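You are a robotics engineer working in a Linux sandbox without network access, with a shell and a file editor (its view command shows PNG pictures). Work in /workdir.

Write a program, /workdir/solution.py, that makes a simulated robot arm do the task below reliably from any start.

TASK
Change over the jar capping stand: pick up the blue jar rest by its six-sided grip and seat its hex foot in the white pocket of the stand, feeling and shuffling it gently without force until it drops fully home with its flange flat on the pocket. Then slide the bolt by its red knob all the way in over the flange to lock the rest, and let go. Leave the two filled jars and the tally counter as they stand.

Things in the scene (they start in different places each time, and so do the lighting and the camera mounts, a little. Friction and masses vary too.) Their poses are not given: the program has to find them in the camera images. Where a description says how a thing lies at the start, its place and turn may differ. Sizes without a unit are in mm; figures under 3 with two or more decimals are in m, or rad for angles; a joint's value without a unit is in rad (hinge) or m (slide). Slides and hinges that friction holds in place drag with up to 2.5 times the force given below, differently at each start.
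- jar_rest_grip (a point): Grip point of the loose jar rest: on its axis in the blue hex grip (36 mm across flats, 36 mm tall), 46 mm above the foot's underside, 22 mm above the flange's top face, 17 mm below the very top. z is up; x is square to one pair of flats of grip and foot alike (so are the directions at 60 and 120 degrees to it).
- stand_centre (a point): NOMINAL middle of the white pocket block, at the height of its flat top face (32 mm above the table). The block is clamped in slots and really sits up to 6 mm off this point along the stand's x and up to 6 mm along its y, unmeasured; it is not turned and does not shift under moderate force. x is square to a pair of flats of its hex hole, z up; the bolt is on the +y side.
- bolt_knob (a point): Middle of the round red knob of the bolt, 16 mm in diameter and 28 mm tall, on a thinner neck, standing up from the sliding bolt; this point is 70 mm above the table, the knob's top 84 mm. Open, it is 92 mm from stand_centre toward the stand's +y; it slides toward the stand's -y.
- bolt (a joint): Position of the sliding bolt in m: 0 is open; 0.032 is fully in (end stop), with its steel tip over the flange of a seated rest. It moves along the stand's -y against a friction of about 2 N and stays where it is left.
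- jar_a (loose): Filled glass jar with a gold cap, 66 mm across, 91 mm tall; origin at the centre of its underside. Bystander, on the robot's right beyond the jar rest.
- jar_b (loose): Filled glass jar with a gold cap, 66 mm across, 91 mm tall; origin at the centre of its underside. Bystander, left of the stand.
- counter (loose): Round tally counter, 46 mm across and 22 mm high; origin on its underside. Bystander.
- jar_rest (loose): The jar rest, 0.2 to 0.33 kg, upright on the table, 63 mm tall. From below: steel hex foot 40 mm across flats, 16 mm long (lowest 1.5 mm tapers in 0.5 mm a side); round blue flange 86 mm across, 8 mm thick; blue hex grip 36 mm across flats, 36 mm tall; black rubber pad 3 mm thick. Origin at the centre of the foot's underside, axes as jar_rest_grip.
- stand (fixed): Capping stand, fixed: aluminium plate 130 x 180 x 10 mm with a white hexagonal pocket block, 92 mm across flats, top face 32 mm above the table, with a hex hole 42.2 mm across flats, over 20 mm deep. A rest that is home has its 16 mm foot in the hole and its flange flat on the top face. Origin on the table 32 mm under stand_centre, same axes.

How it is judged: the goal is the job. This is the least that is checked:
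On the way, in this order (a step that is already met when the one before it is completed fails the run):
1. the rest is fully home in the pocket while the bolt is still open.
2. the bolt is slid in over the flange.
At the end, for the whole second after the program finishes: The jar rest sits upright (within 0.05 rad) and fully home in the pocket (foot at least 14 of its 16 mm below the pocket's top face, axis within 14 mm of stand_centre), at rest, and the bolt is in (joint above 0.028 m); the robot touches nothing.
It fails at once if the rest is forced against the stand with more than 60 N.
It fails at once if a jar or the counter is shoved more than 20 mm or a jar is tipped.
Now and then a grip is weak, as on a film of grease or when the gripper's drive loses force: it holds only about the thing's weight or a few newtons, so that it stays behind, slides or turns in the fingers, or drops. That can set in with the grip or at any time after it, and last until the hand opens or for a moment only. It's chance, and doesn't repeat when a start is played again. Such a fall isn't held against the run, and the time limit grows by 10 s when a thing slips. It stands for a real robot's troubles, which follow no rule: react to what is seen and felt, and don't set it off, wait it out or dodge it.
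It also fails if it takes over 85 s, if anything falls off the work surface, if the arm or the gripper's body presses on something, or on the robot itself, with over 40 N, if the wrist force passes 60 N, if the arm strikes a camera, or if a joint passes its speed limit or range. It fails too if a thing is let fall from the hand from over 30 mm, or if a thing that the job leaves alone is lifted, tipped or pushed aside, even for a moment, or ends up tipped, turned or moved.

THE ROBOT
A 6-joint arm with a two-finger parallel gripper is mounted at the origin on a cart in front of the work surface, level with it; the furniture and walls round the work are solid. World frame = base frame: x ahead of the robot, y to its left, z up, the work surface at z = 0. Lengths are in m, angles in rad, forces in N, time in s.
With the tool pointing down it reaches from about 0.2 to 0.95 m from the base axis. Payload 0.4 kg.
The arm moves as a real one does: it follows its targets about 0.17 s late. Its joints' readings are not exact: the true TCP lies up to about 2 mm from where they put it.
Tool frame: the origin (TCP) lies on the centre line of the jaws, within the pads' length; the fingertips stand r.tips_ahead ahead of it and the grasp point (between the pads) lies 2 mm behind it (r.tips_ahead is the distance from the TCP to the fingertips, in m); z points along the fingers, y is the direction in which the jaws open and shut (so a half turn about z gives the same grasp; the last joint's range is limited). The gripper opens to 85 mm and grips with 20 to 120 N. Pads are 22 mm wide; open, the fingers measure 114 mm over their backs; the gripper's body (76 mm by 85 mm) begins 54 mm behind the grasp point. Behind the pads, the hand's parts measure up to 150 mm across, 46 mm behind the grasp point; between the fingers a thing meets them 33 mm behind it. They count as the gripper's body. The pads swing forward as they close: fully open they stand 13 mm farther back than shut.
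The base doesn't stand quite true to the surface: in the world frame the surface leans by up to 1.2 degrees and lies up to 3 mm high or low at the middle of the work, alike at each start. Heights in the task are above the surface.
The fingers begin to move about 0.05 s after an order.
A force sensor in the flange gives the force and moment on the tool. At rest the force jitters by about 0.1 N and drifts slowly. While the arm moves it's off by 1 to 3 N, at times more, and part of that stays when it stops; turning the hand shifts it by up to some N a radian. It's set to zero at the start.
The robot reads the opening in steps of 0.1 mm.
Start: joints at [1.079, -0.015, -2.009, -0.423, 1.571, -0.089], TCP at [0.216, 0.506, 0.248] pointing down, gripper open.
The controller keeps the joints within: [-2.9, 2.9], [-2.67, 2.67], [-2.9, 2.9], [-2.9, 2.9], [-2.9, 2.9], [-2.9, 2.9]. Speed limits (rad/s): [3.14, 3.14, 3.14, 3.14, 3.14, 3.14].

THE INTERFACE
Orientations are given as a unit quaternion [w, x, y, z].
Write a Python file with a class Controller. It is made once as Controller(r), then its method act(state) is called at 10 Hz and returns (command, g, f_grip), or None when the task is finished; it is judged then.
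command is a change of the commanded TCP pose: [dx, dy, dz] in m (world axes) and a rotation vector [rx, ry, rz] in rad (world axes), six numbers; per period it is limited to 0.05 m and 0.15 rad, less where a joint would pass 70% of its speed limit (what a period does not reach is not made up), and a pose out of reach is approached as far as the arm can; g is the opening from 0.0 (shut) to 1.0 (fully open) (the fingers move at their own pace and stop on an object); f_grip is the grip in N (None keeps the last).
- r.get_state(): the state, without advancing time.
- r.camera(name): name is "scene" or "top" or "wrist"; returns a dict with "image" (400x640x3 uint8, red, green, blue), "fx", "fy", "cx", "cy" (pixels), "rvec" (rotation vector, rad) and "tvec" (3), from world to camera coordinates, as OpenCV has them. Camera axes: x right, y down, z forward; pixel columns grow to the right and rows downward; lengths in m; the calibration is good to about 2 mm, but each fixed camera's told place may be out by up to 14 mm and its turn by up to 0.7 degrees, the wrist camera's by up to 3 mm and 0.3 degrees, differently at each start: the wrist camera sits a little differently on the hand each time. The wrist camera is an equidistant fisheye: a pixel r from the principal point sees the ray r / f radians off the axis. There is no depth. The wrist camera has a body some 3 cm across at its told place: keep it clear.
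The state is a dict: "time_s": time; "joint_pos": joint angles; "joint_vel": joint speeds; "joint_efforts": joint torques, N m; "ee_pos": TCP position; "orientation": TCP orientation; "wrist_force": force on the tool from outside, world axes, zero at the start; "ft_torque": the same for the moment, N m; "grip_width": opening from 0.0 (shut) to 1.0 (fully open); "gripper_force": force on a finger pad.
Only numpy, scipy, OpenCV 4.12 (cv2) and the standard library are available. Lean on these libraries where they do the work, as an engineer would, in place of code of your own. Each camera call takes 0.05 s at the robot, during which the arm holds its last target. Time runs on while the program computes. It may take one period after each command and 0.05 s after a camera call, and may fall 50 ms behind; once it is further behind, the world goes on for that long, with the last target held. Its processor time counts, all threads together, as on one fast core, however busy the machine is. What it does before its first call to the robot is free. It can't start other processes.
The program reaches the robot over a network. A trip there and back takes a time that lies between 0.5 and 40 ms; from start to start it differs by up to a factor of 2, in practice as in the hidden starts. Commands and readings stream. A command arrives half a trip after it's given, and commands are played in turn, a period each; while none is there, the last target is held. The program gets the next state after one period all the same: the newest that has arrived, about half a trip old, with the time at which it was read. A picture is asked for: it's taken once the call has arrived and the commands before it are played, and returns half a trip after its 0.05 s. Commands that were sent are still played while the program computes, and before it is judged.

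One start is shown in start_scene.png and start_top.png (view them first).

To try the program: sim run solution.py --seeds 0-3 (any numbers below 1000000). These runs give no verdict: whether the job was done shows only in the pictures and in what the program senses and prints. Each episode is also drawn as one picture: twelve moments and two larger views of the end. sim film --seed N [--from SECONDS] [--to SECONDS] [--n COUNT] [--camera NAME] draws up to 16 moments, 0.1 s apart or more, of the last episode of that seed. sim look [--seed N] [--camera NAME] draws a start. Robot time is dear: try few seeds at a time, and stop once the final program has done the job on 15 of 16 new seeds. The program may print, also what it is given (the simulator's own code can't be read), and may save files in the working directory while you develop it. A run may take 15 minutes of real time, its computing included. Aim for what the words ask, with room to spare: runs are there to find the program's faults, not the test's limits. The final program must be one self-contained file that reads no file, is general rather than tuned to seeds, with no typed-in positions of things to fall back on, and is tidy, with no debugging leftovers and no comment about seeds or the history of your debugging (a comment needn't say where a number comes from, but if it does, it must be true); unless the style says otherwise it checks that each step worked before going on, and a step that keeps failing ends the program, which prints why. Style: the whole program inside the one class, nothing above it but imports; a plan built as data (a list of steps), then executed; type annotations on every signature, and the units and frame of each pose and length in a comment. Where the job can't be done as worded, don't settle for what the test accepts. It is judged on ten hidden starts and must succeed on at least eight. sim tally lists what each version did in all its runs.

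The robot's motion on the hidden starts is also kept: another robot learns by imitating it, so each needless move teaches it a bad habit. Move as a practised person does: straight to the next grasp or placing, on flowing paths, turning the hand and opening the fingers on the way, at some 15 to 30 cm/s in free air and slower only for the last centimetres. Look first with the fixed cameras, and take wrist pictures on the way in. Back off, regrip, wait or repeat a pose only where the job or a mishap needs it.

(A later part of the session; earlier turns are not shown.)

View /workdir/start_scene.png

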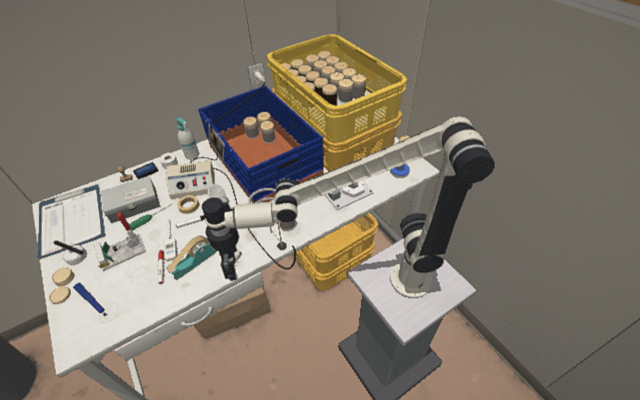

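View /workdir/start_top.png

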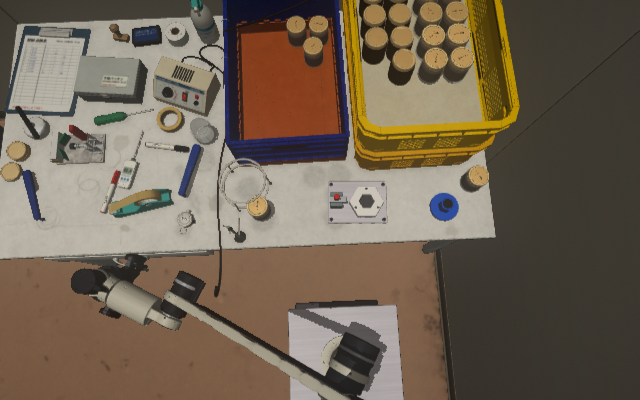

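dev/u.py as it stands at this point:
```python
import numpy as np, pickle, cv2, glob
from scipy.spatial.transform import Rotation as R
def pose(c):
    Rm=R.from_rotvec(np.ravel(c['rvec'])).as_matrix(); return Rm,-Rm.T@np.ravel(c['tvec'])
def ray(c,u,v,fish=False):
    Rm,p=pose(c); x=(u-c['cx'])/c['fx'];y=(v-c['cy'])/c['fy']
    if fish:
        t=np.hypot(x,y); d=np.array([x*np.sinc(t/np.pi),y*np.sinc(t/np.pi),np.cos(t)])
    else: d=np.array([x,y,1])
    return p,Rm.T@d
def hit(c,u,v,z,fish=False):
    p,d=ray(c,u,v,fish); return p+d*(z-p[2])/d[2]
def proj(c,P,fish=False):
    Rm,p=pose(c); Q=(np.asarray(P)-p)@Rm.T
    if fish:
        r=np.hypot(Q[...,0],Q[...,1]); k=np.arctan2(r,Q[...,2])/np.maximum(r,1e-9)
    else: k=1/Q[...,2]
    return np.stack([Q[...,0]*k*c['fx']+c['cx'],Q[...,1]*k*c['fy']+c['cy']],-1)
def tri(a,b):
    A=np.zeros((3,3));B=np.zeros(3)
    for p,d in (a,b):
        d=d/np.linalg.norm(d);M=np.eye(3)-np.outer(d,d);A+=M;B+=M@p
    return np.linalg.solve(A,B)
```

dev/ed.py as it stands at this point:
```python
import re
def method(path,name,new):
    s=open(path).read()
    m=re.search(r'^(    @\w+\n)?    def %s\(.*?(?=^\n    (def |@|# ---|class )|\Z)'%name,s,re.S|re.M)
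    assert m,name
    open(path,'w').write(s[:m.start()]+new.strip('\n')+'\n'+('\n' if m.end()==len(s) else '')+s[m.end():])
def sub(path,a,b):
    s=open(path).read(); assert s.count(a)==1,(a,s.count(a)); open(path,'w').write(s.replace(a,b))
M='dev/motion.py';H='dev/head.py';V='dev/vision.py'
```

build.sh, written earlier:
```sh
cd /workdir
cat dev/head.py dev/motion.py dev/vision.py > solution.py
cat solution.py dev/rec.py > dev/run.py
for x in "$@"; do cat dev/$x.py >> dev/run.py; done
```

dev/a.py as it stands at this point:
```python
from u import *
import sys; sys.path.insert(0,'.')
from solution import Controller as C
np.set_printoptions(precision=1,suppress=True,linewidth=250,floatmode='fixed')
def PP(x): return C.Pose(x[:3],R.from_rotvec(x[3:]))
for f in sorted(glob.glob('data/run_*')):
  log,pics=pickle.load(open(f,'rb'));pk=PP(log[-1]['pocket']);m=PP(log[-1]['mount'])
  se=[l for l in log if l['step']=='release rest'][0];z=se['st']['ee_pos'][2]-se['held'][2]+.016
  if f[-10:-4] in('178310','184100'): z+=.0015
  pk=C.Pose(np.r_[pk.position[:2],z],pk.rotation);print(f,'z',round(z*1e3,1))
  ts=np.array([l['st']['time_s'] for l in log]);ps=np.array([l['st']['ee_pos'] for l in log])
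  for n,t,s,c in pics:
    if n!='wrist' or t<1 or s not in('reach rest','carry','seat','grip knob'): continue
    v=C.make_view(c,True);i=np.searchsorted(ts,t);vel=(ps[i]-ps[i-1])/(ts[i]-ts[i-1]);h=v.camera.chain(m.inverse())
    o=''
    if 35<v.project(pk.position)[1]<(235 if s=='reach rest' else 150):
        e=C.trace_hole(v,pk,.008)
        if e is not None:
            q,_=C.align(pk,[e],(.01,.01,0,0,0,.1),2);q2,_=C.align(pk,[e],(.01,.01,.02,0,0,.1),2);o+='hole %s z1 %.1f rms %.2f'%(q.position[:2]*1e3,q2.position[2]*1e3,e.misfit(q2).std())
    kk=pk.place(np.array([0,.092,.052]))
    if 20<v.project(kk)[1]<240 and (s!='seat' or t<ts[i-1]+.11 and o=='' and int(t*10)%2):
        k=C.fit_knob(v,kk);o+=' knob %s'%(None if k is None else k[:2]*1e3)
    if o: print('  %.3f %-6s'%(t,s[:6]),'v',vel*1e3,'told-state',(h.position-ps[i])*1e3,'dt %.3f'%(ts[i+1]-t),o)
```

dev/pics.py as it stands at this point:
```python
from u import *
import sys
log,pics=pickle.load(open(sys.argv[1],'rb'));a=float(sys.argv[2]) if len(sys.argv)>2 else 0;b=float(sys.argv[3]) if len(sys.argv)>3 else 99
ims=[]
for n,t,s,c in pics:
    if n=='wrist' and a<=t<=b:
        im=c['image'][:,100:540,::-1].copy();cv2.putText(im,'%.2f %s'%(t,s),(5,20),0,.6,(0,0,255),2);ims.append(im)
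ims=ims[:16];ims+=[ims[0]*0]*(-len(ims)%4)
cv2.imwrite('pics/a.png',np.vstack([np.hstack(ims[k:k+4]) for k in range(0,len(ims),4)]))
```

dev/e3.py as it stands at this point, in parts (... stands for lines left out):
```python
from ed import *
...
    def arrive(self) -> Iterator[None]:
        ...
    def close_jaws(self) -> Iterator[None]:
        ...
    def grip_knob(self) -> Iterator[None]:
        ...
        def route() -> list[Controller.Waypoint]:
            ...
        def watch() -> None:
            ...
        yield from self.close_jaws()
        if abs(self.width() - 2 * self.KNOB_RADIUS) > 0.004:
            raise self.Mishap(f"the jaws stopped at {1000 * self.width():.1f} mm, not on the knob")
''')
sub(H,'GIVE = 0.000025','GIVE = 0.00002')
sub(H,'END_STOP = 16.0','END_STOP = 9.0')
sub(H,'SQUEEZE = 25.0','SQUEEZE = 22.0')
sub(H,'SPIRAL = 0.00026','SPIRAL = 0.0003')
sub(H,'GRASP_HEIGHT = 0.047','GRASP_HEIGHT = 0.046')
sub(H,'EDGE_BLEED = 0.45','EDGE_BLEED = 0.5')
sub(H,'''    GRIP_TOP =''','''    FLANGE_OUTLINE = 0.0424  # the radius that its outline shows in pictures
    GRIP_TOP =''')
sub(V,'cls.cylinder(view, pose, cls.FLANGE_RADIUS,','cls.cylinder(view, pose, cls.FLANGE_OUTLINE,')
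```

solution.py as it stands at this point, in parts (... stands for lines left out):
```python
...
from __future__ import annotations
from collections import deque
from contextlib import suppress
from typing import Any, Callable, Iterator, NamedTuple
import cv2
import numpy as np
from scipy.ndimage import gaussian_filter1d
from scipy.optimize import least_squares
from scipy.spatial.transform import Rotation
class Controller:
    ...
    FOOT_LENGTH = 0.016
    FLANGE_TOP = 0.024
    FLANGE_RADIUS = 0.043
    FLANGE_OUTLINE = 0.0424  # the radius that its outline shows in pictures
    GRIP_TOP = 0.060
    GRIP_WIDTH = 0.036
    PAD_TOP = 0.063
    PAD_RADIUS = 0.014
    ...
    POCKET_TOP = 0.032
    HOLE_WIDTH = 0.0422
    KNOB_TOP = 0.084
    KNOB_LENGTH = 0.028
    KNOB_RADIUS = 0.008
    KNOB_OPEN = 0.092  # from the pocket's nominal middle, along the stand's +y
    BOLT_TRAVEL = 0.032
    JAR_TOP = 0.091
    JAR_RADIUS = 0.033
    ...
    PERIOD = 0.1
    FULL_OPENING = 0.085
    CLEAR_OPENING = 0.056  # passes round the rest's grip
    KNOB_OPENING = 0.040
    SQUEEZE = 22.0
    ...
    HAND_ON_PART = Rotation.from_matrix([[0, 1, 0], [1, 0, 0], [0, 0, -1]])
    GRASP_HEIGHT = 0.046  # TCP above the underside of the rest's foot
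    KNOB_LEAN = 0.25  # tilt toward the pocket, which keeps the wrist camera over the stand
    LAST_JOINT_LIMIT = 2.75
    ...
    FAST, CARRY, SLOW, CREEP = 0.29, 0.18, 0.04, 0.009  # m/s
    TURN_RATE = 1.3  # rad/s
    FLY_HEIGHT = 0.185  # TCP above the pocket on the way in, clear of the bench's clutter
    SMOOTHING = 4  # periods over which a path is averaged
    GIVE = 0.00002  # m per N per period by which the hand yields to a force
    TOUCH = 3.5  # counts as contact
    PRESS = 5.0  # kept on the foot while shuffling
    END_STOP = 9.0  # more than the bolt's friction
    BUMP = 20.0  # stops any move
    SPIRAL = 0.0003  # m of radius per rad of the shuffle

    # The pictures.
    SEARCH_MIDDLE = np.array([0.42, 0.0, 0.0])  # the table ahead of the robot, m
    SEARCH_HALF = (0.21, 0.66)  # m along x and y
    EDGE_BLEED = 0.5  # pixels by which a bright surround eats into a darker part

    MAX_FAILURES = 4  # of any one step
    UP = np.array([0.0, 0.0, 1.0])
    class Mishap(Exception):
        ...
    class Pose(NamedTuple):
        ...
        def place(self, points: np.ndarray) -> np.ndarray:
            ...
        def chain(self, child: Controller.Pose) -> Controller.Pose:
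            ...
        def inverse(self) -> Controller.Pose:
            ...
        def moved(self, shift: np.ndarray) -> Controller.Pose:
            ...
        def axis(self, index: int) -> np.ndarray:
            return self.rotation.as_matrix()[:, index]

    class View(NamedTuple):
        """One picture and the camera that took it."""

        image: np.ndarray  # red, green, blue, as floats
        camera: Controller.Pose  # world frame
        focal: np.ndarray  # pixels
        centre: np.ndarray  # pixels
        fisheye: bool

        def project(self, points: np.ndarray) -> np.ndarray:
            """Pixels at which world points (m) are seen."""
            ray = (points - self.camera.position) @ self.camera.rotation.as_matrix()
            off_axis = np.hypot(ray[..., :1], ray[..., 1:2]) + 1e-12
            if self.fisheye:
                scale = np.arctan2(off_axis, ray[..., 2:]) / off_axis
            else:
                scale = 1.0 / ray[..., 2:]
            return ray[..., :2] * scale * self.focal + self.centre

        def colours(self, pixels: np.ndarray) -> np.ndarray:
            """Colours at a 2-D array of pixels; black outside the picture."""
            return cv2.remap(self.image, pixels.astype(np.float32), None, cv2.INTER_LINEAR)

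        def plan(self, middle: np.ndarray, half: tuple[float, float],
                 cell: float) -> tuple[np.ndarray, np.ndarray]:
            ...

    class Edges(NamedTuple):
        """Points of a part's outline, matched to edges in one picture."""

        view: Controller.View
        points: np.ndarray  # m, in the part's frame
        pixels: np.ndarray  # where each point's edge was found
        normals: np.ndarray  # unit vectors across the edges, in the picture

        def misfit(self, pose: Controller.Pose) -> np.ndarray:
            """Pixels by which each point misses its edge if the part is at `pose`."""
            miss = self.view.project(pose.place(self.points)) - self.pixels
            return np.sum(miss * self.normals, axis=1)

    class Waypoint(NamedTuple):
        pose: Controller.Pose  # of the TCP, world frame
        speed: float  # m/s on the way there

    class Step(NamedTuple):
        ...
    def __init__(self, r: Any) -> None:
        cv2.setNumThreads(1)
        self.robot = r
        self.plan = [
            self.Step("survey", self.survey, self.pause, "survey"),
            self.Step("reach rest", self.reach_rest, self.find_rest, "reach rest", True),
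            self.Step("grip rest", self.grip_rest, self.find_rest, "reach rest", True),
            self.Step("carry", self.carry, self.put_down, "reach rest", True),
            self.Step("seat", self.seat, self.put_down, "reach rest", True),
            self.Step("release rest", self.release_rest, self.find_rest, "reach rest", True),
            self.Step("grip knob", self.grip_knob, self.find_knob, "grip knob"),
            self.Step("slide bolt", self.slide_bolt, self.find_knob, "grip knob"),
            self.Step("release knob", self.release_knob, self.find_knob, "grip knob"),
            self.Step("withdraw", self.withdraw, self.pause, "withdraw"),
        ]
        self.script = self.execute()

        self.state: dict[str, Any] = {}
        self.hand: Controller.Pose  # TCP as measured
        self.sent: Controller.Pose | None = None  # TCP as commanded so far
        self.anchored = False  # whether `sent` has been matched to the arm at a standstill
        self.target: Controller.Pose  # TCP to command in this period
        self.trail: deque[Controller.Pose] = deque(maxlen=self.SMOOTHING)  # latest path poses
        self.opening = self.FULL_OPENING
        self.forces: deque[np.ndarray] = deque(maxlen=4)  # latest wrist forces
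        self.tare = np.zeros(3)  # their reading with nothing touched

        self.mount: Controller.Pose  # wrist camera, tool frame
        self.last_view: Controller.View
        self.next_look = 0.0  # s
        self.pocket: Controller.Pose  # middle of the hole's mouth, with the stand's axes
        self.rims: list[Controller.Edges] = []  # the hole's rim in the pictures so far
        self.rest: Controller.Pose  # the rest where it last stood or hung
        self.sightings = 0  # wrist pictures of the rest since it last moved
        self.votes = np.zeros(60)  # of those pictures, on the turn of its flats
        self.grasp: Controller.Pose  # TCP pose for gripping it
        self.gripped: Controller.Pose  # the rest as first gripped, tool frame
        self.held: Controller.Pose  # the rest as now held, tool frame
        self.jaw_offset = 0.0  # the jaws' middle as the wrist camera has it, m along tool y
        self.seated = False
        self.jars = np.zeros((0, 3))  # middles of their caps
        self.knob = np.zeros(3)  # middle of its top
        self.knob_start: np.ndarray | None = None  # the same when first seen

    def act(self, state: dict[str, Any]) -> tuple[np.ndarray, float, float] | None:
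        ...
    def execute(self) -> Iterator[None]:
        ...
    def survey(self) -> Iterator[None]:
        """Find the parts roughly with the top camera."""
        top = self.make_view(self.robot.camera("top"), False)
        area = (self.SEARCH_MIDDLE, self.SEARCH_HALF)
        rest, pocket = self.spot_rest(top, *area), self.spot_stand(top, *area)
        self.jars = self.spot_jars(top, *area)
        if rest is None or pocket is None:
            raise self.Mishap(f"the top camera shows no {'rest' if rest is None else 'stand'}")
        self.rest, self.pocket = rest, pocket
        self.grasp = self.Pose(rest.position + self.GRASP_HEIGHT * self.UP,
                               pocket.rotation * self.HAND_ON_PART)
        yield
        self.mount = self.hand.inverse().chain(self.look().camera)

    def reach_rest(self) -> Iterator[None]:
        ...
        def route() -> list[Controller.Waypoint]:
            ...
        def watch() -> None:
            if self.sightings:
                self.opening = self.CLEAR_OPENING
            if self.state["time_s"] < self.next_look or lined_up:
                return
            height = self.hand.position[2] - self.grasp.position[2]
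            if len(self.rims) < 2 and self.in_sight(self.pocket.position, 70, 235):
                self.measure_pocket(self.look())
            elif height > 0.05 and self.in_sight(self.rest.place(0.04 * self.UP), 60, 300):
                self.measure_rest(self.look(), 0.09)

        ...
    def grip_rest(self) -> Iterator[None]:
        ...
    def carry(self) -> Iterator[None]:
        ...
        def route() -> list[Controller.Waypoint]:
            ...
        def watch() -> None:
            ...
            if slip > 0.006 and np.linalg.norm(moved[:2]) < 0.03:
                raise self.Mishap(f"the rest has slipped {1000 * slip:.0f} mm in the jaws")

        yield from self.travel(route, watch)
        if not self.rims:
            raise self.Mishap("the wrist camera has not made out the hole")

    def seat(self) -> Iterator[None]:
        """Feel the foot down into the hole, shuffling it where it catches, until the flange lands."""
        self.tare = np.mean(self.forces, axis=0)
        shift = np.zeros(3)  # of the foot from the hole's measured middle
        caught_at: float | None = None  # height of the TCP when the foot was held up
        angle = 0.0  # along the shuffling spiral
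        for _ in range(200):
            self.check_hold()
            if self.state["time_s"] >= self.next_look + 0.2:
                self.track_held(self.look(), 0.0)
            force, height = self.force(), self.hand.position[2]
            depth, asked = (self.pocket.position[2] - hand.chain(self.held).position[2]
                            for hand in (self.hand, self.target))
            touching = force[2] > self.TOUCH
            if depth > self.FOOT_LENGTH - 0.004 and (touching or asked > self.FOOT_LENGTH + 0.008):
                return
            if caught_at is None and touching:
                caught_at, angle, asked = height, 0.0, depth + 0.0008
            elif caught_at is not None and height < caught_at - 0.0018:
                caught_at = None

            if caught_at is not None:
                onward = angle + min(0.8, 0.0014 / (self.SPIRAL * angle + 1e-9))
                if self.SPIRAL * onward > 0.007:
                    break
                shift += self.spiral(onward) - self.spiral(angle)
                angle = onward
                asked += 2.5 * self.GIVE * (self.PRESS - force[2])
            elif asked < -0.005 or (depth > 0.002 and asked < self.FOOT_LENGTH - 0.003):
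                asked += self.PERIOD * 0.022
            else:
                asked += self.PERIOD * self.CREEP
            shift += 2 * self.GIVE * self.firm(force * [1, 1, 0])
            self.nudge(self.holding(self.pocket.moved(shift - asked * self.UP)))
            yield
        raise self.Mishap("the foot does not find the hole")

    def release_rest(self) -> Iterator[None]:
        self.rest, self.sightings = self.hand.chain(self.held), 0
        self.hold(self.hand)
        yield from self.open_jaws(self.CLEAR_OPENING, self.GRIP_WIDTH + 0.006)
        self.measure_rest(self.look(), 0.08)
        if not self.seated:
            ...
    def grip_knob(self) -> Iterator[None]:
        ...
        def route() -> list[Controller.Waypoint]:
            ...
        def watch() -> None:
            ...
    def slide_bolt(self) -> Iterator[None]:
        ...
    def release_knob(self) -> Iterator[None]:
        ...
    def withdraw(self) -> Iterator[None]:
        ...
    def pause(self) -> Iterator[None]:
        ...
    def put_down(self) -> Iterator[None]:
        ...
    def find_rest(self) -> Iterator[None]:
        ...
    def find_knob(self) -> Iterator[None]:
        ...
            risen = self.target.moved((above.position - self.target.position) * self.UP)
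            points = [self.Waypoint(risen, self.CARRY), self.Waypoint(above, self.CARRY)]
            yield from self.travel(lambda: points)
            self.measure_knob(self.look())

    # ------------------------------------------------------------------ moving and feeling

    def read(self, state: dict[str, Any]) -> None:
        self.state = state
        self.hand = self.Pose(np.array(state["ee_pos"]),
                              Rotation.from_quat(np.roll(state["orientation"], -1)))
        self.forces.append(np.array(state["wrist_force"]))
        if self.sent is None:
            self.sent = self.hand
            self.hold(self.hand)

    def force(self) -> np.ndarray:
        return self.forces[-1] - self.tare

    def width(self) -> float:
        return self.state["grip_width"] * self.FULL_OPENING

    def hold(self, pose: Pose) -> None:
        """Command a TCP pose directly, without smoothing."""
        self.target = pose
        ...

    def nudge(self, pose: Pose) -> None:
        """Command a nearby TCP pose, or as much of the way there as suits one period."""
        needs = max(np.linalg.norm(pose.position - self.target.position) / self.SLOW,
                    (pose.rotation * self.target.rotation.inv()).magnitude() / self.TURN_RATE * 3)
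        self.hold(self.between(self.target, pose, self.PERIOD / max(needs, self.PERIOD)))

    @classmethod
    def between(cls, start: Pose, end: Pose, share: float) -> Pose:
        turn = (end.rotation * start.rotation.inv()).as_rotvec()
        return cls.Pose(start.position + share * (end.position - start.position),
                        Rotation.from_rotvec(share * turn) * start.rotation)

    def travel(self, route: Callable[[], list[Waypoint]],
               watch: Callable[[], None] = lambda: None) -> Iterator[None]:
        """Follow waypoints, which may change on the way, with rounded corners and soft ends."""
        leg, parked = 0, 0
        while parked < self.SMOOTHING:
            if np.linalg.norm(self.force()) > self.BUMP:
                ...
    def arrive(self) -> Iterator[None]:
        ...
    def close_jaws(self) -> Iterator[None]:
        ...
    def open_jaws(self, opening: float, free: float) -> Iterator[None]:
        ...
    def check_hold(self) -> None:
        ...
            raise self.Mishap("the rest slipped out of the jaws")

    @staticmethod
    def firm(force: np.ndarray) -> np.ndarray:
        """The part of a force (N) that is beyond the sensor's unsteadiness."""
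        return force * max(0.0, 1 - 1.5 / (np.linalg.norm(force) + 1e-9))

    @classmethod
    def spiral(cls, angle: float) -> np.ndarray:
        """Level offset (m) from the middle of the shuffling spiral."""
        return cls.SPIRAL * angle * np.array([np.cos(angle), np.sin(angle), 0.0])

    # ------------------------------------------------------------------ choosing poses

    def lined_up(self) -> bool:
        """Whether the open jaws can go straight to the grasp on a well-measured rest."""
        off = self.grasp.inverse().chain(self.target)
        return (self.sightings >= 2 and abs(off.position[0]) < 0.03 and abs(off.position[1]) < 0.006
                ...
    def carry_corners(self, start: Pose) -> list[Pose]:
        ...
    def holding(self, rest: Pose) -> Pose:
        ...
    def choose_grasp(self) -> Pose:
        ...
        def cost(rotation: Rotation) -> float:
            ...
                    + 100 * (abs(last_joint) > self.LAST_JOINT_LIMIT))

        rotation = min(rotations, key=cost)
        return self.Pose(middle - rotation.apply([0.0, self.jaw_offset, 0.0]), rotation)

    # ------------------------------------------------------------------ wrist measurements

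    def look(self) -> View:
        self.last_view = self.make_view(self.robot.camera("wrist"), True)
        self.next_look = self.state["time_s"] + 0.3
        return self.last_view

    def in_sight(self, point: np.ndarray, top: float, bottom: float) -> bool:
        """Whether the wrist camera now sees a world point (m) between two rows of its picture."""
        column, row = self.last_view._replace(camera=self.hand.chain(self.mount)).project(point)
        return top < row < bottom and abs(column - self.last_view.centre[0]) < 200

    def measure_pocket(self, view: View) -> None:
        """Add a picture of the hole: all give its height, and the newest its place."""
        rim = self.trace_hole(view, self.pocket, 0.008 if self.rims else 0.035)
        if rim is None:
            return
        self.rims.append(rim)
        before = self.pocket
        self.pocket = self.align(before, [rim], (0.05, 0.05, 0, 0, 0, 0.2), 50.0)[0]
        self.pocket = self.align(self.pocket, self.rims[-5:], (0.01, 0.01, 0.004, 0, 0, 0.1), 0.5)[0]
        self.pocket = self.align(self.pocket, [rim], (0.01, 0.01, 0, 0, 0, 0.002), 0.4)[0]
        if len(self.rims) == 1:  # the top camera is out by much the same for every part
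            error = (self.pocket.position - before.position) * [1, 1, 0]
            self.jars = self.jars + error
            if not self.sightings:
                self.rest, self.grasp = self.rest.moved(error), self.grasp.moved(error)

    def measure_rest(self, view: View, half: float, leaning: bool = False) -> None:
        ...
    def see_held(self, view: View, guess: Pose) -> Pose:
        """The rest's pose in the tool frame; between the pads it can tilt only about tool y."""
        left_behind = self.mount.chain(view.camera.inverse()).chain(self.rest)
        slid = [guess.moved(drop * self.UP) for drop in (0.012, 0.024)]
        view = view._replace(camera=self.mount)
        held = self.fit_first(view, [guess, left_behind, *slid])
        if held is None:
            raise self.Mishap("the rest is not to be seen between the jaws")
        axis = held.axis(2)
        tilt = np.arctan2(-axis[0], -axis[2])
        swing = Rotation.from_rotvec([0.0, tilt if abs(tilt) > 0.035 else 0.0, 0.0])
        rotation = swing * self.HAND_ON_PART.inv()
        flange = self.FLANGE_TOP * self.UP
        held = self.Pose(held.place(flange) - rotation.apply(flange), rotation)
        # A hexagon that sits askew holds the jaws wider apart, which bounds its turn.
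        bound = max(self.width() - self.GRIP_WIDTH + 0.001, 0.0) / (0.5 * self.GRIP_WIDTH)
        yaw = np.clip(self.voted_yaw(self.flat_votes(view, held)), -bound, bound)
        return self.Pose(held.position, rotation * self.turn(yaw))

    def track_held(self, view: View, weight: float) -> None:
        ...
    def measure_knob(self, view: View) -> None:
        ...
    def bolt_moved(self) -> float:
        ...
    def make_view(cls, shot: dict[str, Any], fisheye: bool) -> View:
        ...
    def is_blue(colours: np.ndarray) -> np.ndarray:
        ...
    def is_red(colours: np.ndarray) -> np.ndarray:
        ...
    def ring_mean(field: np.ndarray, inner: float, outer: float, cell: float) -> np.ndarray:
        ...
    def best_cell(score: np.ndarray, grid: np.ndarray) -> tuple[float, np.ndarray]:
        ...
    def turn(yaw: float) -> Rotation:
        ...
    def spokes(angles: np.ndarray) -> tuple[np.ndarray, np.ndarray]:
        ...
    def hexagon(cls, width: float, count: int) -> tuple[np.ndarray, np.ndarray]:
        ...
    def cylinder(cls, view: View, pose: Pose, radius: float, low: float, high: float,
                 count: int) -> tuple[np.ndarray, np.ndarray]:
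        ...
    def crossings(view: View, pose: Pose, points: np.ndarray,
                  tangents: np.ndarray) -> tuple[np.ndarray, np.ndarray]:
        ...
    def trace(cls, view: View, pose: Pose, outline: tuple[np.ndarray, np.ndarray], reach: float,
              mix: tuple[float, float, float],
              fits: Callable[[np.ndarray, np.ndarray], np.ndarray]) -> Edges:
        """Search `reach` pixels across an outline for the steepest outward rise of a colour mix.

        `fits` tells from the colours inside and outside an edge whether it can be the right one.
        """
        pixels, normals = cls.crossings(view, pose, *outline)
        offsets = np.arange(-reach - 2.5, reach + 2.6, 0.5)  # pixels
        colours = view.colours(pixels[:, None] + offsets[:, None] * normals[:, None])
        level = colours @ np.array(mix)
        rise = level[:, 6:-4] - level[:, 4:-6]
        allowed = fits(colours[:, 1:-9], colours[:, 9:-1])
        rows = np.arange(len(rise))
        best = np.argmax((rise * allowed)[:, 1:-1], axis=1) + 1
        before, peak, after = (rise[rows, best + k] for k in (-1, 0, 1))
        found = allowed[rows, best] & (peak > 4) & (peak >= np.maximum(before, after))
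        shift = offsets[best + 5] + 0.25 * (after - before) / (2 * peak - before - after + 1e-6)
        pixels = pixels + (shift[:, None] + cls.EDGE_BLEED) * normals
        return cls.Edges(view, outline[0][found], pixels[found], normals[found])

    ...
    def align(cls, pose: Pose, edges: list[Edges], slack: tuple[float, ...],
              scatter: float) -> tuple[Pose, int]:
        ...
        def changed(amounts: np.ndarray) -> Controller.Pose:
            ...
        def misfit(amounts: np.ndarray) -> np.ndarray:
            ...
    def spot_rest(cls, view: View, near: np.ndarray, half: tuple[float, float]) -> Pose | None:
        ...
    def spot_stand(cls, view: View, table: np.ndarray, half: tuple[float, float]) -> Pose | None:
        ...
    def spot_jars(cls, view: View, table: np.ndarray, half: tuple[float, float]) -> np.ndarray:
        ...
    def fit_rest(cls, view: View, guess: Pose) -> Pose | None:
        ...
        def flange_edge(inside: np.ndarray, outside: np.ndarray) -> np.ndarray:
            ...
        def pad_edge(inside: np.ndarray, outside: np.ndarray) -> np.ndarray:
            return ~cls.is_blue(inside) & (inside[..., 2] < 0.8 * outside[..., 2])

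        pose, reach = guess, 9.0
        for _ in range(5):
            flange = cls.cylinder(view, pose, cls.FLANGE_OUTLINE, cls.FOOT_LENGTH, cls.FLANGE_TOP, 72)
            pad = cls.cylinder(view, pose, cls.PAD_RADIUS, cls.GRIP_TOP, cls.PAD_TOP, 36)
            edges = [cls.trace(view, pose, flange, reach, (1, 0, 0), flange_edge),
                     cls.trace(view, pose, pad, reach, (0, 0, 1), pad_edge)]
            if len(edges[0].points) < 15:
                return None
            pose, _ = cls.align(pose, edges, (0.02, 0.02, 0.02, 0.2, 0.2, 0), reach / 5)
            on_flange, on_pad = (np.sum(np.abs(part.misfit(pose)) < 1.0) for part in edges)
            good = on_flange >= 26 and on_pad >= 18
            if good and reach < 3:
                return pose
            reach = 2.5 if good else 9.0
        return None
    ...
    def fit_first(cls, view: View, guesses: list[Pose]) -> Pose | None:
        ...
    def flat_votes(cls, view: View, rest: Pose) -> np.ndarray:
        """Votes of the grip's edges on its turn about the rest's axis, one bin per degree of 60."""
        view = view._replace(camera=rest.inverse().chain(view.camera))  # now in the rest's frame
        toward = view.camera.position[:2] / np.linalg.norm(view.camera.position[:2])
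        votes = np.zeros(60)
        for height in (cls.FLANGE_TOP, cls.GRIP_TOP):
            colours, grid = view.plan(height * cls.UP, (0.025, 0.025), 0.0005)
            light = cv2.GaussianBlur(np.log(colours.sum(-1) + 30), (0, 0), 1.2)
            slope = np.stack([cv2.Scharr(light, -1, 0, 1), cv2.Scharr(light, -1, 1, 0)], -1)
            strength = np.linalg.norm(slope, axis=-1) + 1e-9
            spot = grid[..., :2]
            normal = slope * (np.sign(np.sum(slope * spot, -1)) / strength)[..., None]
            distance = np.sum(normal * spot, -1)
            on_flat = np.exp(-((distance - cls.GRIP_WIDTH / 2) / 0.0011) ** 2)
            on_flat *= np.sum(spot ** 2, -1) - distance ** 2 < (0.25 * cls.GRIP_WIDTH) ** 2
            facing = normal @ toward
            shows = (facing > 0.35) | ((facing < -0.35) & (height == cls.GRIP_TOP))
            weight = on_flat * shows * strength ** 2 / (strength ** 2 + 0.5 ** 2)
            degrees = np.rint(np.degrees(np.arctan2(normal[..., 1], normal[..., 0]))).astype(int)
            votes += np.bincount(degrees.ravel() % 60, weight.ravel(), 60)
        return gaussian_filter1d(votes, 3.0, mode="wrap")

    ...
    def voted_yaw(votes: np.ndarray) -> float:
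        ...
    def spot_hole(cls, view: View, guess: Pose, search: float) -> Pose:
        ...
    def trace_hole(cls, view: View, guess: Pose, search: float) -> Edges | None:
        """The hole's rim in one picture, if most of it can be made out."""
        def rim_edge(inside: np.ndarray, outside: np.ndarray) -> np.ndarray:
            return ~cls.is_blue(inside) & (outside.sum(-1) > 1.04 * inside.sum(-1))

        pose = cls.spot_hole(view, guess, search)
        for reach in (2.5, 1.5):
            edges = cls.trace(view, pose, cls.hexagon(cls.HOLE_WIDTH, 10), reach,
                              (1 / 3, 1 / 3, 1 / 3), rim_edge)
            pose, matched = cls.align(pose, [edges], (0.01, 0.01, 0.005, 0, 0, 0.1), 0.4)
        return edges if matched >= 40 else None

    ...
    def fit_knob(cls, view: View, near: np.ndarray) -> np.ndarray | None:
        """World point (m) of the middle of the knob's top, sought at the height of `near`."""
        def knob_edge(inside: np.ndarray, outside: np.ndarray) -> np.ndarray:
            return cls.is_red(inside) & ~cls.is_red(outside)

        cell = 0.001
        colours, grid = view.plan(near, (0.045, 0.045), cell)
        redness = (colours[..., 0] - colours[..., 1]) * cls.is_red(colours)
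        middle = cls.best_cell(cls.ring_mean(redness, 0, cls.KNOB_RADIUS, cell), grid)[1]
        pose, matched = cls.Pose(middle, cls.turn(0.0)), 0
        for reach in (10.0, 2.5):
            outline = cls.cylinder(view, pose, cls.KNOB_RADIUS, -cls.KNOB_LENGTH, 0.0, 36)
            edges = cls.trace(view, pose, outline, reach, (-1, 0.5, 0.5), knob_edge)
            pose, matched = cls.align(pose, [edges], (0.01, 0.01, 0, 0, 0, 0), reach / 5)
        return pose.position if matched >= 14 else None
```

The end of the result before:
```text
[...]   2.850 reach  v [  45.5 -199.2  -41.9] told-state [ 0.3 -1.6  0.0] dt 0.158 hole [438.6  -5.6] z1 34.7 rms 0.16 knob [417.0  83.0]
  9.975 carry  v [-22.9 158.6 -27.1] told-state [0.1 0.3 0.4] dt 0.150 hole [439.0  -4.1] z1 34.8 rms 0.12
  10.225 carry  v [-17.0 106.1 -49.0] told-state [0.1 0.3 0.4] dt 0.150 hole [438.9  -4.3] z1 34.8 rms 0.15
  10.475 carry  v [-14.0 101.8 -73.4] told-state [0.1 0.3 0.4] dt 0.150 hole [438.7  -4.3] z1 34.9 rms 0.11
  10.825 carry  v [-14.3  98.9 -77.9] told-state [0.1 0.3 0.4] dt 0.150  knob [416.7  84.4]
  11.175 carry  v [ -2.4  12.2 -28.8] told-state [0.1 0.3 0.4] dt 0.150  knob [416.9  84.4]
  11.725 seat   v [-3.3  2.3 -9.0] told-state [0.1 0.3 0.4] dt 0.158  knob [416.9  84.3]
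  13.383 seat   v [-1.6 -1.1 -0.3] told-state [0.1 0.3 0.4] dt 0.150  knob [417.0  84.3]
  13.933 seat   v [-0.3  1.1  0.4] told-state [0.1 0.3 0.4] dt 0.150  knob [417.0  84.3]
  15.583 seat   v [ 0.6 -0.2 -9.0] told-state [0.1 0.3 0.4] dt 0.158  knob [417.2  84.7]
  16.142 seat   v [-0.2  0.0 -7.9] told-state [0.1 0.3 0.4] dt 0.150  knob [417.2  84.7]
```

```bash
cd /workdir; cat > dev/a.py <<'E'
from u import *
import sys; sys.path.insert(0,'.')
from solution import Controller as C
np.set_printoptions(precision=1,suppress=True,linewidth=250,floatmode='fixed')
def PP(x): return C.Pose(x[:3],R.from_rotvec(x[3:]))
ims=[]
for f,P0 in (('data/run_178021.pkl',[.4517,.0273,.0357]),('data/run_184100.pkl',[.439,-.0055,.0354])):
  log,pics=pickle.load(open(f,'rb'));pk=C.Pose(np.array(P0),PP(log[-1]['pocket']).rotation)
  ts=np.array([l['st']['time_s'] for l in log]);ps=np.array([l['st']['ee_pos'] for l in log])
  for n,t,s,c in pics:
    if n!='wrist' or t<1 or s not in('reach rest','carry'): continue
    v=C.make_view(c,True);i=np.searchsorted(ts,t);vel=(ps[i]-ps[i-1])/(ts[i]-ts[i-1]);u,w=v.project(pk.position)
    if 15<w<(260 if s=='reach rest' else 150):
        q=C.spot_hole(v,pk,.01)
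        for r in (3,2):
            e=C.trace(v,q,C.hexagon(.0422,10),r,(1/3,)*3,lambda a,b:np.ones(a.shape[:2],bool));q,n=C.align(q,[e],(.01,.01,0,0,0,.1),1)
        print('%.2f row %d'%(t,w),vel*1e3,'q1 v %.0f'%(log[i]['st']['joint_vel'][0]*v.camera.position[0]*1e3),(q.position-pk.position)[:2]*1e3,n,log[i]['st']['joint_vel'].round(2).tolist())
        im=v.colours(np.stack(np.meshgrid(u+np.arange(-60,60,.3),w+np.arange(-60,60,.3)),-1))[...,::-1].astype(np.uint8).copy()
        cv2.polylines(im,[((v.project(pk.place(.02436*C.spokes(np.arange(6)*np.pi/3+np.pi/6)[0]))-[u-60,w-60])/.3).astype(np.int32)],True,(0,0,255));cv2.putText(im,'%.2f'%t,(5,20),0,.6,(0,0,255));ims.append(im)
ims+=[ims[0]*0]*(-len(ims)%5)
cv2.imwrite('pics/a.png',np.vstack([np.hstack(ims[k:k+5]) for k in range(0,len(ims),5)]))
log,pics=pickle.load(open('data/run_178021.pkl','rb'));pk=PP(log[-1]['pocket'])
for n,t,s,c in pics:
    if 14.8<t<15.4:
        v=C.make_view(c,True);print(t,[C.fit_knob(v,pk.place(np.array([0,.076,z]))) for z in (.052,.047)])
E
python3 dev/a.py
```

View /workdir/pics/a.png

```text
2.10 row 232 [ 114.2 -263.0  -23.6] q1 v -269 [-0.5 -2.6] 48 [-0.66, 0.19, 0.08, -0.12, 0.01, -0.93]
2.45 row 169 [  46.4 -202.6  -39.4] q1 v -212 [-0.7 -1.0] 41 [-0.5, 0.15, -0.0, -0.19, -0.09, -0.58]
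2.81 row 102 [   7.9 -203.3  -63.0] q1 v -200 [-0.3 -0.9] 38 [-0.46, 0.21, -0.02, -0.23, 0.0, -0.46]
7.42 row 19 [  1.8 159.8  -0.0] q1 v 162 [-0.1  4.1] 39 [0.36, -0.08, -0.08, -0.01, 0.0, 0.04]
7.67 row 83 [ -0.7 124.4  -0.6] q1 v 120 [0.3 3.0] 36 [0.27, -0.04, -0.04, -0.01, 0.09, 0.24]
7.92 row 139 [  1.9 110.4   4.1] q1 v 158 [0.2 1.7] 51 [0.36, -0.02, -0.0, -0.0, -0.25, 0.36]
2.50 row 208 [ 107.2 -269.7  -17.4] q1 v -251 [-0.8 -0.6] 60 [-0.61, 0.28, 0.13, -0.14, -0.0, -0.88]
2.85 row 140 [  45.5 -199.2  -41.9] q1 v -198 [-0.4 -0.1] 60 [-0.46, 0.24, 0.06, -0.18, -0.1, -0.52]
9.97 row 52 [-22.9 158.6 -27.1] q1 v 143 [0.0 1.4] 60 [0.32, -0.09, -0.18, -0.08, -0.02, 0.08]
10.22 row 92 [-17.0 106.1 -49.0] q1 v 94 [-0.1  1.2] 60 [0.21, 0.01, -0.18, -0.22, 0.0, 0.23]
10.47 row 134 [-14.0 101.8 -73.4] q1 v 96 [-0.3  1.2] 60 [0.22, 0.12, -0.16, -0.27, 0.03, 0.28]
14.8917 [None, array([0.4, 0.1, 0.1])]
15.1417 [None, None]
15.2917 [None, array([0.4, 0.1, 0.1])]
```

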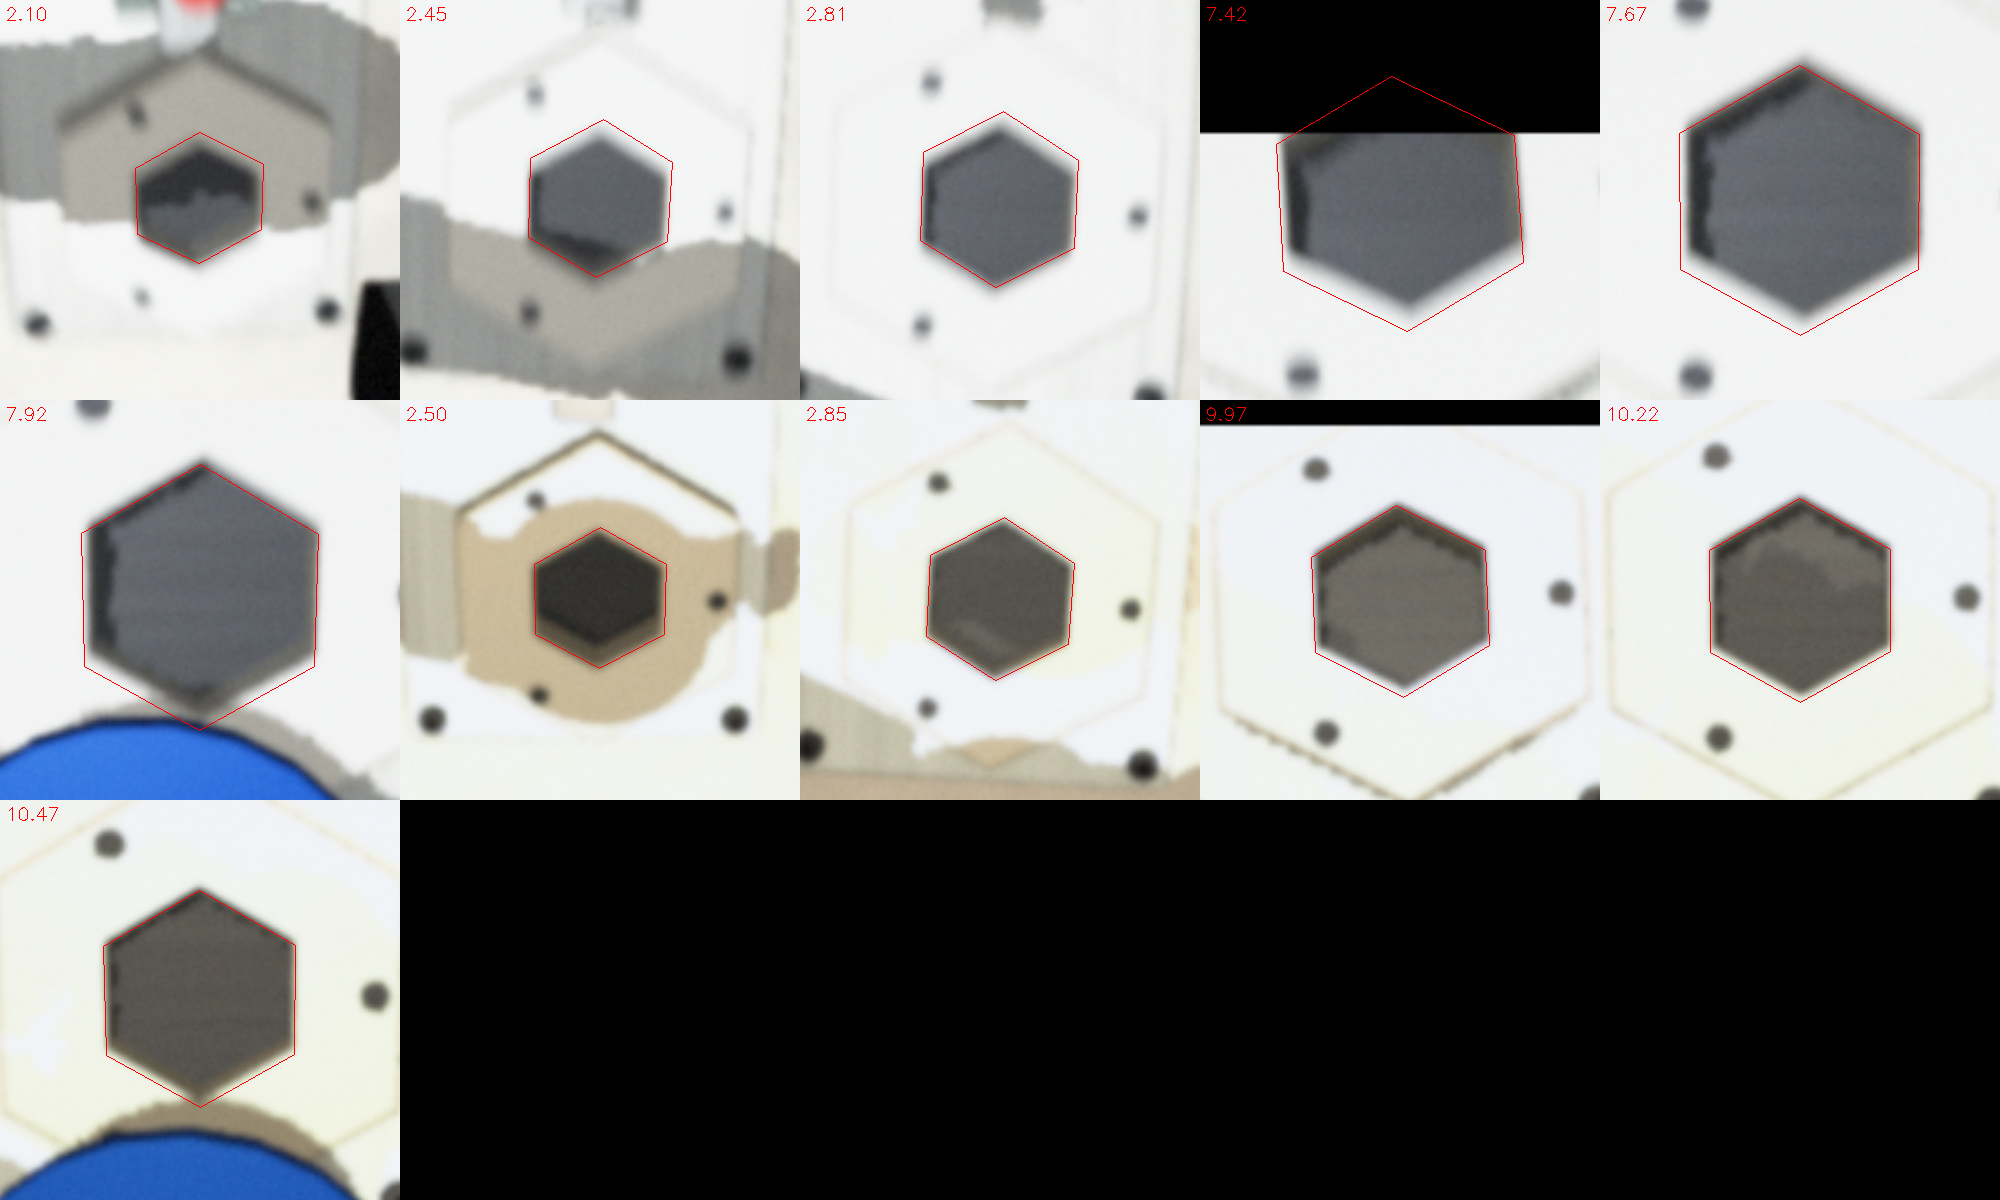

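```bash
cd /workdir; cat > dev/e6.py <<'E'
from ed import *
sub(H,'''        camera: Controller.Pose  # world frame
''','''        camera: Controller.Pose  # world frame
        earlier: Controller.Pose  # the camera 0.01 s before, which tells the motion blur
''')
sub(H,'''        def colours(self''','''        def seen_from(self, camera: Controller.Pose) -> Controller.View:
            """The same picture from a camera at rest at the given pose."""
            return self._replace(camera=camera, earlier=camera)

        def colours(self''')
sub(H,'''across the edges, in the picture
''','''across the edges, in the picture
        smear: np.ndarray  # pixels along them at which each point lay 0.01 s before
''')
sub(H,'''            return np.sum(miss * self.normals, axis=1)
''','''            return np.sum(miss * self.normals, axis=1)

        def fitting(self, pose: Controller.Pose) -> int:
            """How many points lie within a pixel of their edge if the part is at `pose`."""
            return int(np.sum(np.abs(self.misfit(pose)) < 1.0))
''')
method(V,'make_view','''
    @classmethod
    def make_view(cls, shot: dict[str, Any], fisheye: bool) -> View:
        world = cls.Pose(np.ravel(shot["tvec"]), Rotation.from_rotvec(np.ravel(shot["rvec"])))
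        camera = world.inverse()
        return cls.View(shot["image"].astype(np.float32), camera, camera,
                        np.array([shot["fx"], shot["fy"]]), np.array([shot["cx"], shot["cy"]]),
                        fisheye)
''')
sub(V,'''        pixels = pixels + (shift[:, None] + cls.EDGE_BLEED) * normals
        return cls.Edges(view, outline[0][found], pixels[found], normals[found])''','''        then = view.seen_from(view.earlier).project(pose.place(outline[0]))
        smear = np.sum((then - pixels) * normals, axis=1)
        pixels = pixels + (shift[:, None] + cls.EDGE_BLEED) * normals
        return cls.Edges(view, outline[0][found], pixels[found], normals[found], smear[found])''')
method(V,'align','''
    @classmethod
    def align(cls, pose: Pose, edges: list[Edges], slack: tuple[float, ...],
              scatter: float) -> tuple[Pose, list[Edges]]:
        """The pose that best fits the edges, and the edges with their motion blur taken out.

        `slack` is how far the pose may plausibly change along (m) and about (rad) the world
        axes, 0 for not at all; edges off by much over `scatter` pixels count little. Blur drags
        the edges back along the motion and eats into dark parts; both amounts are fitted too.
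        """
        free = np.flatnonzero(slack)

        def changed(amounts: np.ndarray) -> tuple[Controller.Pose, list[Controller.Edges]]:
            change = np.zeros(6)
            change[free] = amounts[:-2] * np.array(slack)[free]
            drag, eaten = amounts[-2:]
            blurs = (drag * part.smear - eaten * np.abs(part.smear) for part in edges)
            return (cls.Pose(pose.position + change[:3],
                             Rotation.from_rotvec(change[3:]) * pose.rotation),
                    [part._replace(pixels=part.pixels - blur[:, None] * part.normals)
                     for part, blur in zip(edges, blurs)])

        def misfit(amounts: np.ndarray) -> np.ndarray:
            trial, sharp = changed(amounts)
            return np.concatenate([0.5 * amounts] + [part.misfit(trial) for part in sharp])

        return changed(least_squares(misfit, np.zeros(len(free) + 2), loss="cauchy",
                                     f_scale=scatter, ftol=1e-3, max_nfev=8).x)
''')
sub(V,'view = view._replace(camera=rest.inverse().chain(view.camera))','view = view.seen_from(rest.inverse().chain(view.camera))')
sub(V,'''            pose, _ = cls.align(pose, edges, (0.02, 0.02, 0.02, 0.2, 0.2, 0), reach / 5)
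            on_flange, on_pad = (np.sum(np.abs(part.misfit(pose)) < 1.0) for part in edges)
            good = on_flange >= 26 and on_pad >= 18
            if good and reach < 3:
                return pose
            reach = 2.5 if good else 9.0
''','''            pose, edges = cls.align(pose, edges, (0.02, 0.02, 0.02, 0.2, 0.2, 0), reach / 5)
            good = edges[0].fitting(pose) >= 26 and edges[1].fitting(pose) >= 18
            if good and reach < 9.0:
                return pose
            reach = 3.5 if good else 9.0
''')
sub(V,'''        for reach in (2.5, 1.5):
''','''        for reach, scatter in ((4.0, 1.5), (3.0, 0.6)):
''')
sub(V,'''            pose, matched = cls.align(pose, [edges], (0.01, 0.01, 0.005, 0, 0, 0.1), 0.4)
        return edges if matched >= 40 else None''','''            pose, sharp = cls.align(pose, [edges], (0.01, 0.01, 0.005, 0, 0, 0.1), scatter)
        return edges if sharp[0].fitting(pose) >= 40 else None''')
sub(V,'''        pose, matched = cls.Pose(middle, cls.turn(0.0)), 0
        for reach in (10.0, 2.5):
''','''        pose = cls.Pose(middle, cls.turn(0.0))
        for reach in (10.0, 3.5):
''')
sub(V,'''            pose, matched = cls.align(pose, [edges], (0.01, 0.01, 0, 0, 0, 0), reach / 5)
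        return pose.position if matched >= 14 else None''','''            pose, sharp = cls.align(pose, [edges], (0.01, 0.01, 0.004, 0, 0, 0), reach / 5)
        if sharp[0].fitting(pose) < 14:
            return None
        ray = pose.position - view.camera.position  # its direction is surer than its length
        return view.camera.position + ray * (near - view.camera.position)[2] / ray[2]''')
sub(M,'view = view._replace(camera=self.mount)','view = view.seen_from(self.mount)')
sub(M,'self.last_view._replace(camera=self.hand.chain(self.mount))','self.last_view.seen_from(self.hand.chain(self.mount))')
method(M,'look','''
    def look(self) -> View:
        """Take a wrist picture."""
        view = self.make_view(self.robot.camera("wrist"), True)
        tool = view.camera.chain(self.mount.inverse())
        self.last_view = view._replace(earlier=tool.chain(self.drift).chain(self.mount))
        self.next_look = self.state["time_s"] + 0.3
        return self.last_view
''')
sub(M,'''        self.mount = self.hand.inverse().chain(self.look().camera)
''','''        self.last_view = self.make_view(self.robot.camera("wrist"), True)
        self.mount = self.hand.inverse().chain(self.last_view.camera)
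''')
method(M,'read','''
    def read(self, state: dict[str, Any]) -> None:
        hand = self.Pose(np.array(state["ee_pos"]),
                         Rotation.from_quat(np.roll(state["orientation"], -1)))
        if self.state:
            share = 0.01 / max(state["time_s"] - self.state["time_s"], 0.01)
            self.drift = hand.inverse().chain(self.between(hand, self.hand, share))
        else:
            self.sent = hand
            self.hold(hand)
        self.state, self.hand = state, hand
        self.forces.append(np.array(state["wrist_force"]))
''')
sub(M,'''        self.sent: Controller.Pose | None = None  # TCP as commanded so far
''','''        self.drift: Controller.Pose  # TCP 0.01 s before, tool frame
        self.sent: Controller.Pose  # TCP as commanded so far
''')
sub(M,'''        self.pocket = self.align(before, [rim], (0.05, 0.05, 0, 0, 0, 0.2), 50.0)[0]
        self.pocket = self.align(self.pocket, self.rims[-5:], (0.01, 0.01, 0.004, 0, 0, 0.1), 0.5)[0]
        self.pocket = self.align(self.pocket, [rim], (0.01, 0.01, 0, 0, 0, 0.002), 0.4)[0]
''','''        level = (0.1, 0.1, 0, 0, 0, 0)
        pocket = before if len(self.rims) > 1 else self.align(before, [rim], level, 50.0)[0]
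        pocket, sharp = self.align(pocket, self.rims[-6:], (0.01, 0.01, 0.004, 0, 0, 0.1), 0.8)
        self.pocket = self.align(pocket, sharp[-1:], level, 0.8)[0]
''')
sub(M,'len(self.rims) < 2 and self.in_sight(self.pocket.position, 70, 235)','len(self.rims) < 3 and self.in_sight(self.pocket.position, 40, 235)')
method(M,'seat','''
    def seat(self) -> Iterator[None]:
        """Feel the foot down into the hole, shuffling it where it catches, until the flange lands."""
        self.tare = np.mean(self.forces, axis=0)
        shift = np.zeros(3)  # of the foot from the hole's measured middle
        caught_at: float | None = None  # height of the TCP when the foot was held up
        angle = 0.0  # along the shuffling spiral
        for _ in range(150):
            self.check_hold()
            if self.state["time_s"] >= self.next_look + 0.2:
                self.track_held(self.look(), 0.0)
            force, height = self.force(), self.hand.position[2]
            foot = self.hand.chain(self.held).position - self.pocket.position
            depth = -foot[2]
            asked = self.pocket.position[2] - self.target.chain(self.held).position[2]
            touching = force[2] > self.TOUCH
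            if depth > self.FOOT_LENGTH - 0.005 and (touching or asked > self.FOOT_LENGTH + 0.008):
                return
            if caught_at is None and touching:
                caught_at, angle, asked = height, 0.0, depth + 0.0008
            elif caught_at is not None and height < caught_at - 0.0009:  # it has dropped in
                caught_at, shift, asked = None, foot * [1, 1, 0], max(asked, depth + 0.0005)

            if caught_at is None:
                clear = asked < -0.005 or (depth > 0.003 and asked < self.FOOT_LENGTH - 0.003)
                asked += self.PERIOD * (0.024 if clear else self.CREEP)
            else:
                onward = angle + min(0.8, 0.0011 / (self.SPIRAL * angle + 1e-9))
                if self.SPIRAL * onward > 0.006:
                    break
                shift += self.spiral(onward) - self.spiral(angle)
                angle = onward
                asked += 2.5 * self.GIVE * (self.PRESS - force[2])
            shift += 2 * self.GIVE * self.firm(force * [1, 1, 0])
            self.nudge(self.holding(self.pocket.moved(shift - asked * self.UP)))
            yield
        raise self.Mishap("the foot does not find the hole")
''')
method(M,'spiral','''
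    @classmethod
    def spiral(cls, angle: float) -> np.ndarray:
        """Level offset (m) along the shuffling spiral; wider along y, where the arm is springier."""
        return cls.SPIRAL * angle * np.array([np.cos(angle), 1.7 * np.sin(angle), 0.0])
''')
sub(H,'SPIRAL = 0.0003','SPIRAL = 0.00026')
E
python3 dev/e6.py; sh dev/build.sh; cat > dev/t_pocket.py <<'E'
from u import *
import sys,time; sys.path.insert(0,'.')
from solution import Controller as C
np.set_printoptions(precision=1,suppress=True,linewidth=250,floatmode='fixed')
def PP(x): return C.Pose(x[:3],R.from_rotvec(x[3:]))
for f in sys.argv[1:]:
  log,pics=pickle.load(open(f,'rb'));byt={t:c for n,t,s,c in pics if n=='wrist'}
  class Rb:
    def camera(s,n): return byt[c.state['time_s']]
  c=C(Rb());c.mount=PP(log[-1]['mount']);l0=next(l for l in log if l['pocket'] is not None);c.pocket=PP(l0['pocket']);c.rest=PP(l0['rest']);c.grasp=c.rest;o=[];kn=[];rs=[]
  for l in log:
    c.read(l['st']);t=l['st']['time_s']
    if t in byt and t>1:
        v=c.look();s=[s for n,tt,s,_ in pics if tt==t][-1];t0=time.process_time()
        if s=='reach rest' and len(c.rims)<3 and c.in_sight(c.pocket.position,40,235) or s=='carry' and c.hand.inverse().place(c.pocket.position)[0]>.052 and c.in_sight(c.pocket.position,45,250):
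            n=len(c.rims);c.measure_pocket(v);o.append('%s%s%d'%(s[0],c.pocket.position*1e3 if len(c.rims)>n else 'FAIL',(time.process_time()-t0)*1e3))
        elif s=='reach rest':
            n=c.sightings;c.measure_rest(v,.09);rs.append('%s%.0f/%d'%(c.rest.position*1e3 if c.sightings>n else 'FAIL',np.degrees(c.rest.rotation.as_rotvec()[2]),(time.process_time()-t0)*1e3))
        if s in('release rest','grip knob','release knob'):
            try: c.measure_knob(v);kn.append(str(c.knob[:2]*1e3))
            except c.Mishap: kn.append('FAIL')
  g=[l for l in log if l['step']in('grip knob','R:grip knob')][0]
  print(f,'rest home',(g['rest'][:3]+[0,0,.016])*1e3,'\n  ',' '.join(o),'\n   rest',' '.join(rs),'\n   knob',' '.join(kn[:4]))
E
python3 dev/t_pocket.py data/run_*
```

```text
data/run_177662.pkl rest home [453.8  58.1  36.7] 
   r[452.6  56.2  32.3]116 r[453.7  58.5  39.3]88 r[454.2  56.8  37.3]96 c[454.1  58.6  36.7]90 c[453.8  58.8  36.9]86 
   rest [ 448.3 -178.8    7.3]10/88 [ 448.9 -178.5    7.3]9/75 [ 449.1 -178.6    6.6]9/64 
   knob [476.0 143.8] [475.7 143.8] [467.0 113.5]
data/run_178021.pkl rest home [451.4  27.5  35.4] 
   r[451.3  24.7  37.1]97 r[451.5  23.4  34.4]80 r[451.5  24.6  37.1]86 c[452.3  27.8  36.9]89 c[451.9  27.7  35.6]84 
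   rest [ 444.1 -268.8    5.7]-17/82 [ 444.6 -267.2    6.6]-18/78 [ 444.5 -266.2    5.8]-18/58 [ 444.3 -265.5    5.3]-17/55 
   knob [435.8 116.7] [439.3  86.8]
data/run_178310.pkl rest home [450.0  20.9  33.9] 
   r[447.9  20.5  34.4]60 r[448.3  21.1  36.3]59 r[448.6  18.6  36.1]73 c[449.3  21.4  36.2]59 c[449.1  21.3  35.8]58 
   rest [ 451.4 -158.9    4.5]-16/50 [ 452.1 -159.2    4.7]-16/41 
   knob [424.1 108.4] [432.6  80.7] [432.6  80.6] [432.6  80.7]
data/run_180114.pkl rest home [465.3  17.5  36.0] 
   r[464.4  15.4  33.0]51 r[464.8  17.0  37.5]54 r[463.8  13.7  36.5]57 c[465.6  17.6  37.9]109 c[465.6  17.3  37.5]69 
   rest [ 400.3 -143.0    5.6]-15/52 [ 400.4 -143.2    5.1]-15/48 [ 400.6 -142.8    5.8]-15/77 
   knob [466.2 113.8] [465.7 115.1] [466.0  83.3]
data/run_180529.pkl rest home [483.8  29.1  33.1] 
   r[481.7  28.3  33.1]65 r[481.9  28.4  33.7]41 c[483.1  28.8  33.7]67 
   rest [ 487.1 -310.5    3.3]-14/43 [ 487.6 -310.0    4.0]-14/47 [ 488.3 -309.6    4.0]-14/47 
   knob [482.5 117.2] [482.4 117.6] [482.3  88.3]
data/run_180548.pkl rest home [ 439.9 -173.9   36.7] 
   r[ 437.8 -174.7   33.2]84 r[ 438.4 -172.3   36.8]71 r[ 438.3 -174.8   36.8]91 c[ 439.1 -173.7   37.8]104 c[ 439.3 -173.6   37.3]107 
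   rest [ 377.6 -288.2    6.3]-18/66 [ 377.7 -287.9    6.6]-18/60 
   knob [454.6 -82.4] [454.4 -81.7] [ 451.3 -110.5]
data/run_184100.pkl rest home [439.1  -5.9  33.7] 
   r[438.3  -6.4  36.3]97 r[438.6  -5.7  38.1]70 c[439.1  -4.6  38.2]68 c[439.0  -5.0  36.4]71 c[438.7  -4.8  35.5]81 
   rest [ 479.3 -387.9    5.5]-21/64 [ 479.6 -387.5    5.5]-21/57 [ 479.7 -386.3    6.9]-21/65 [ 480.0 -386.2    6.4]-21/52 
   knob [416.5  84.7] [421.8  54.6]
```

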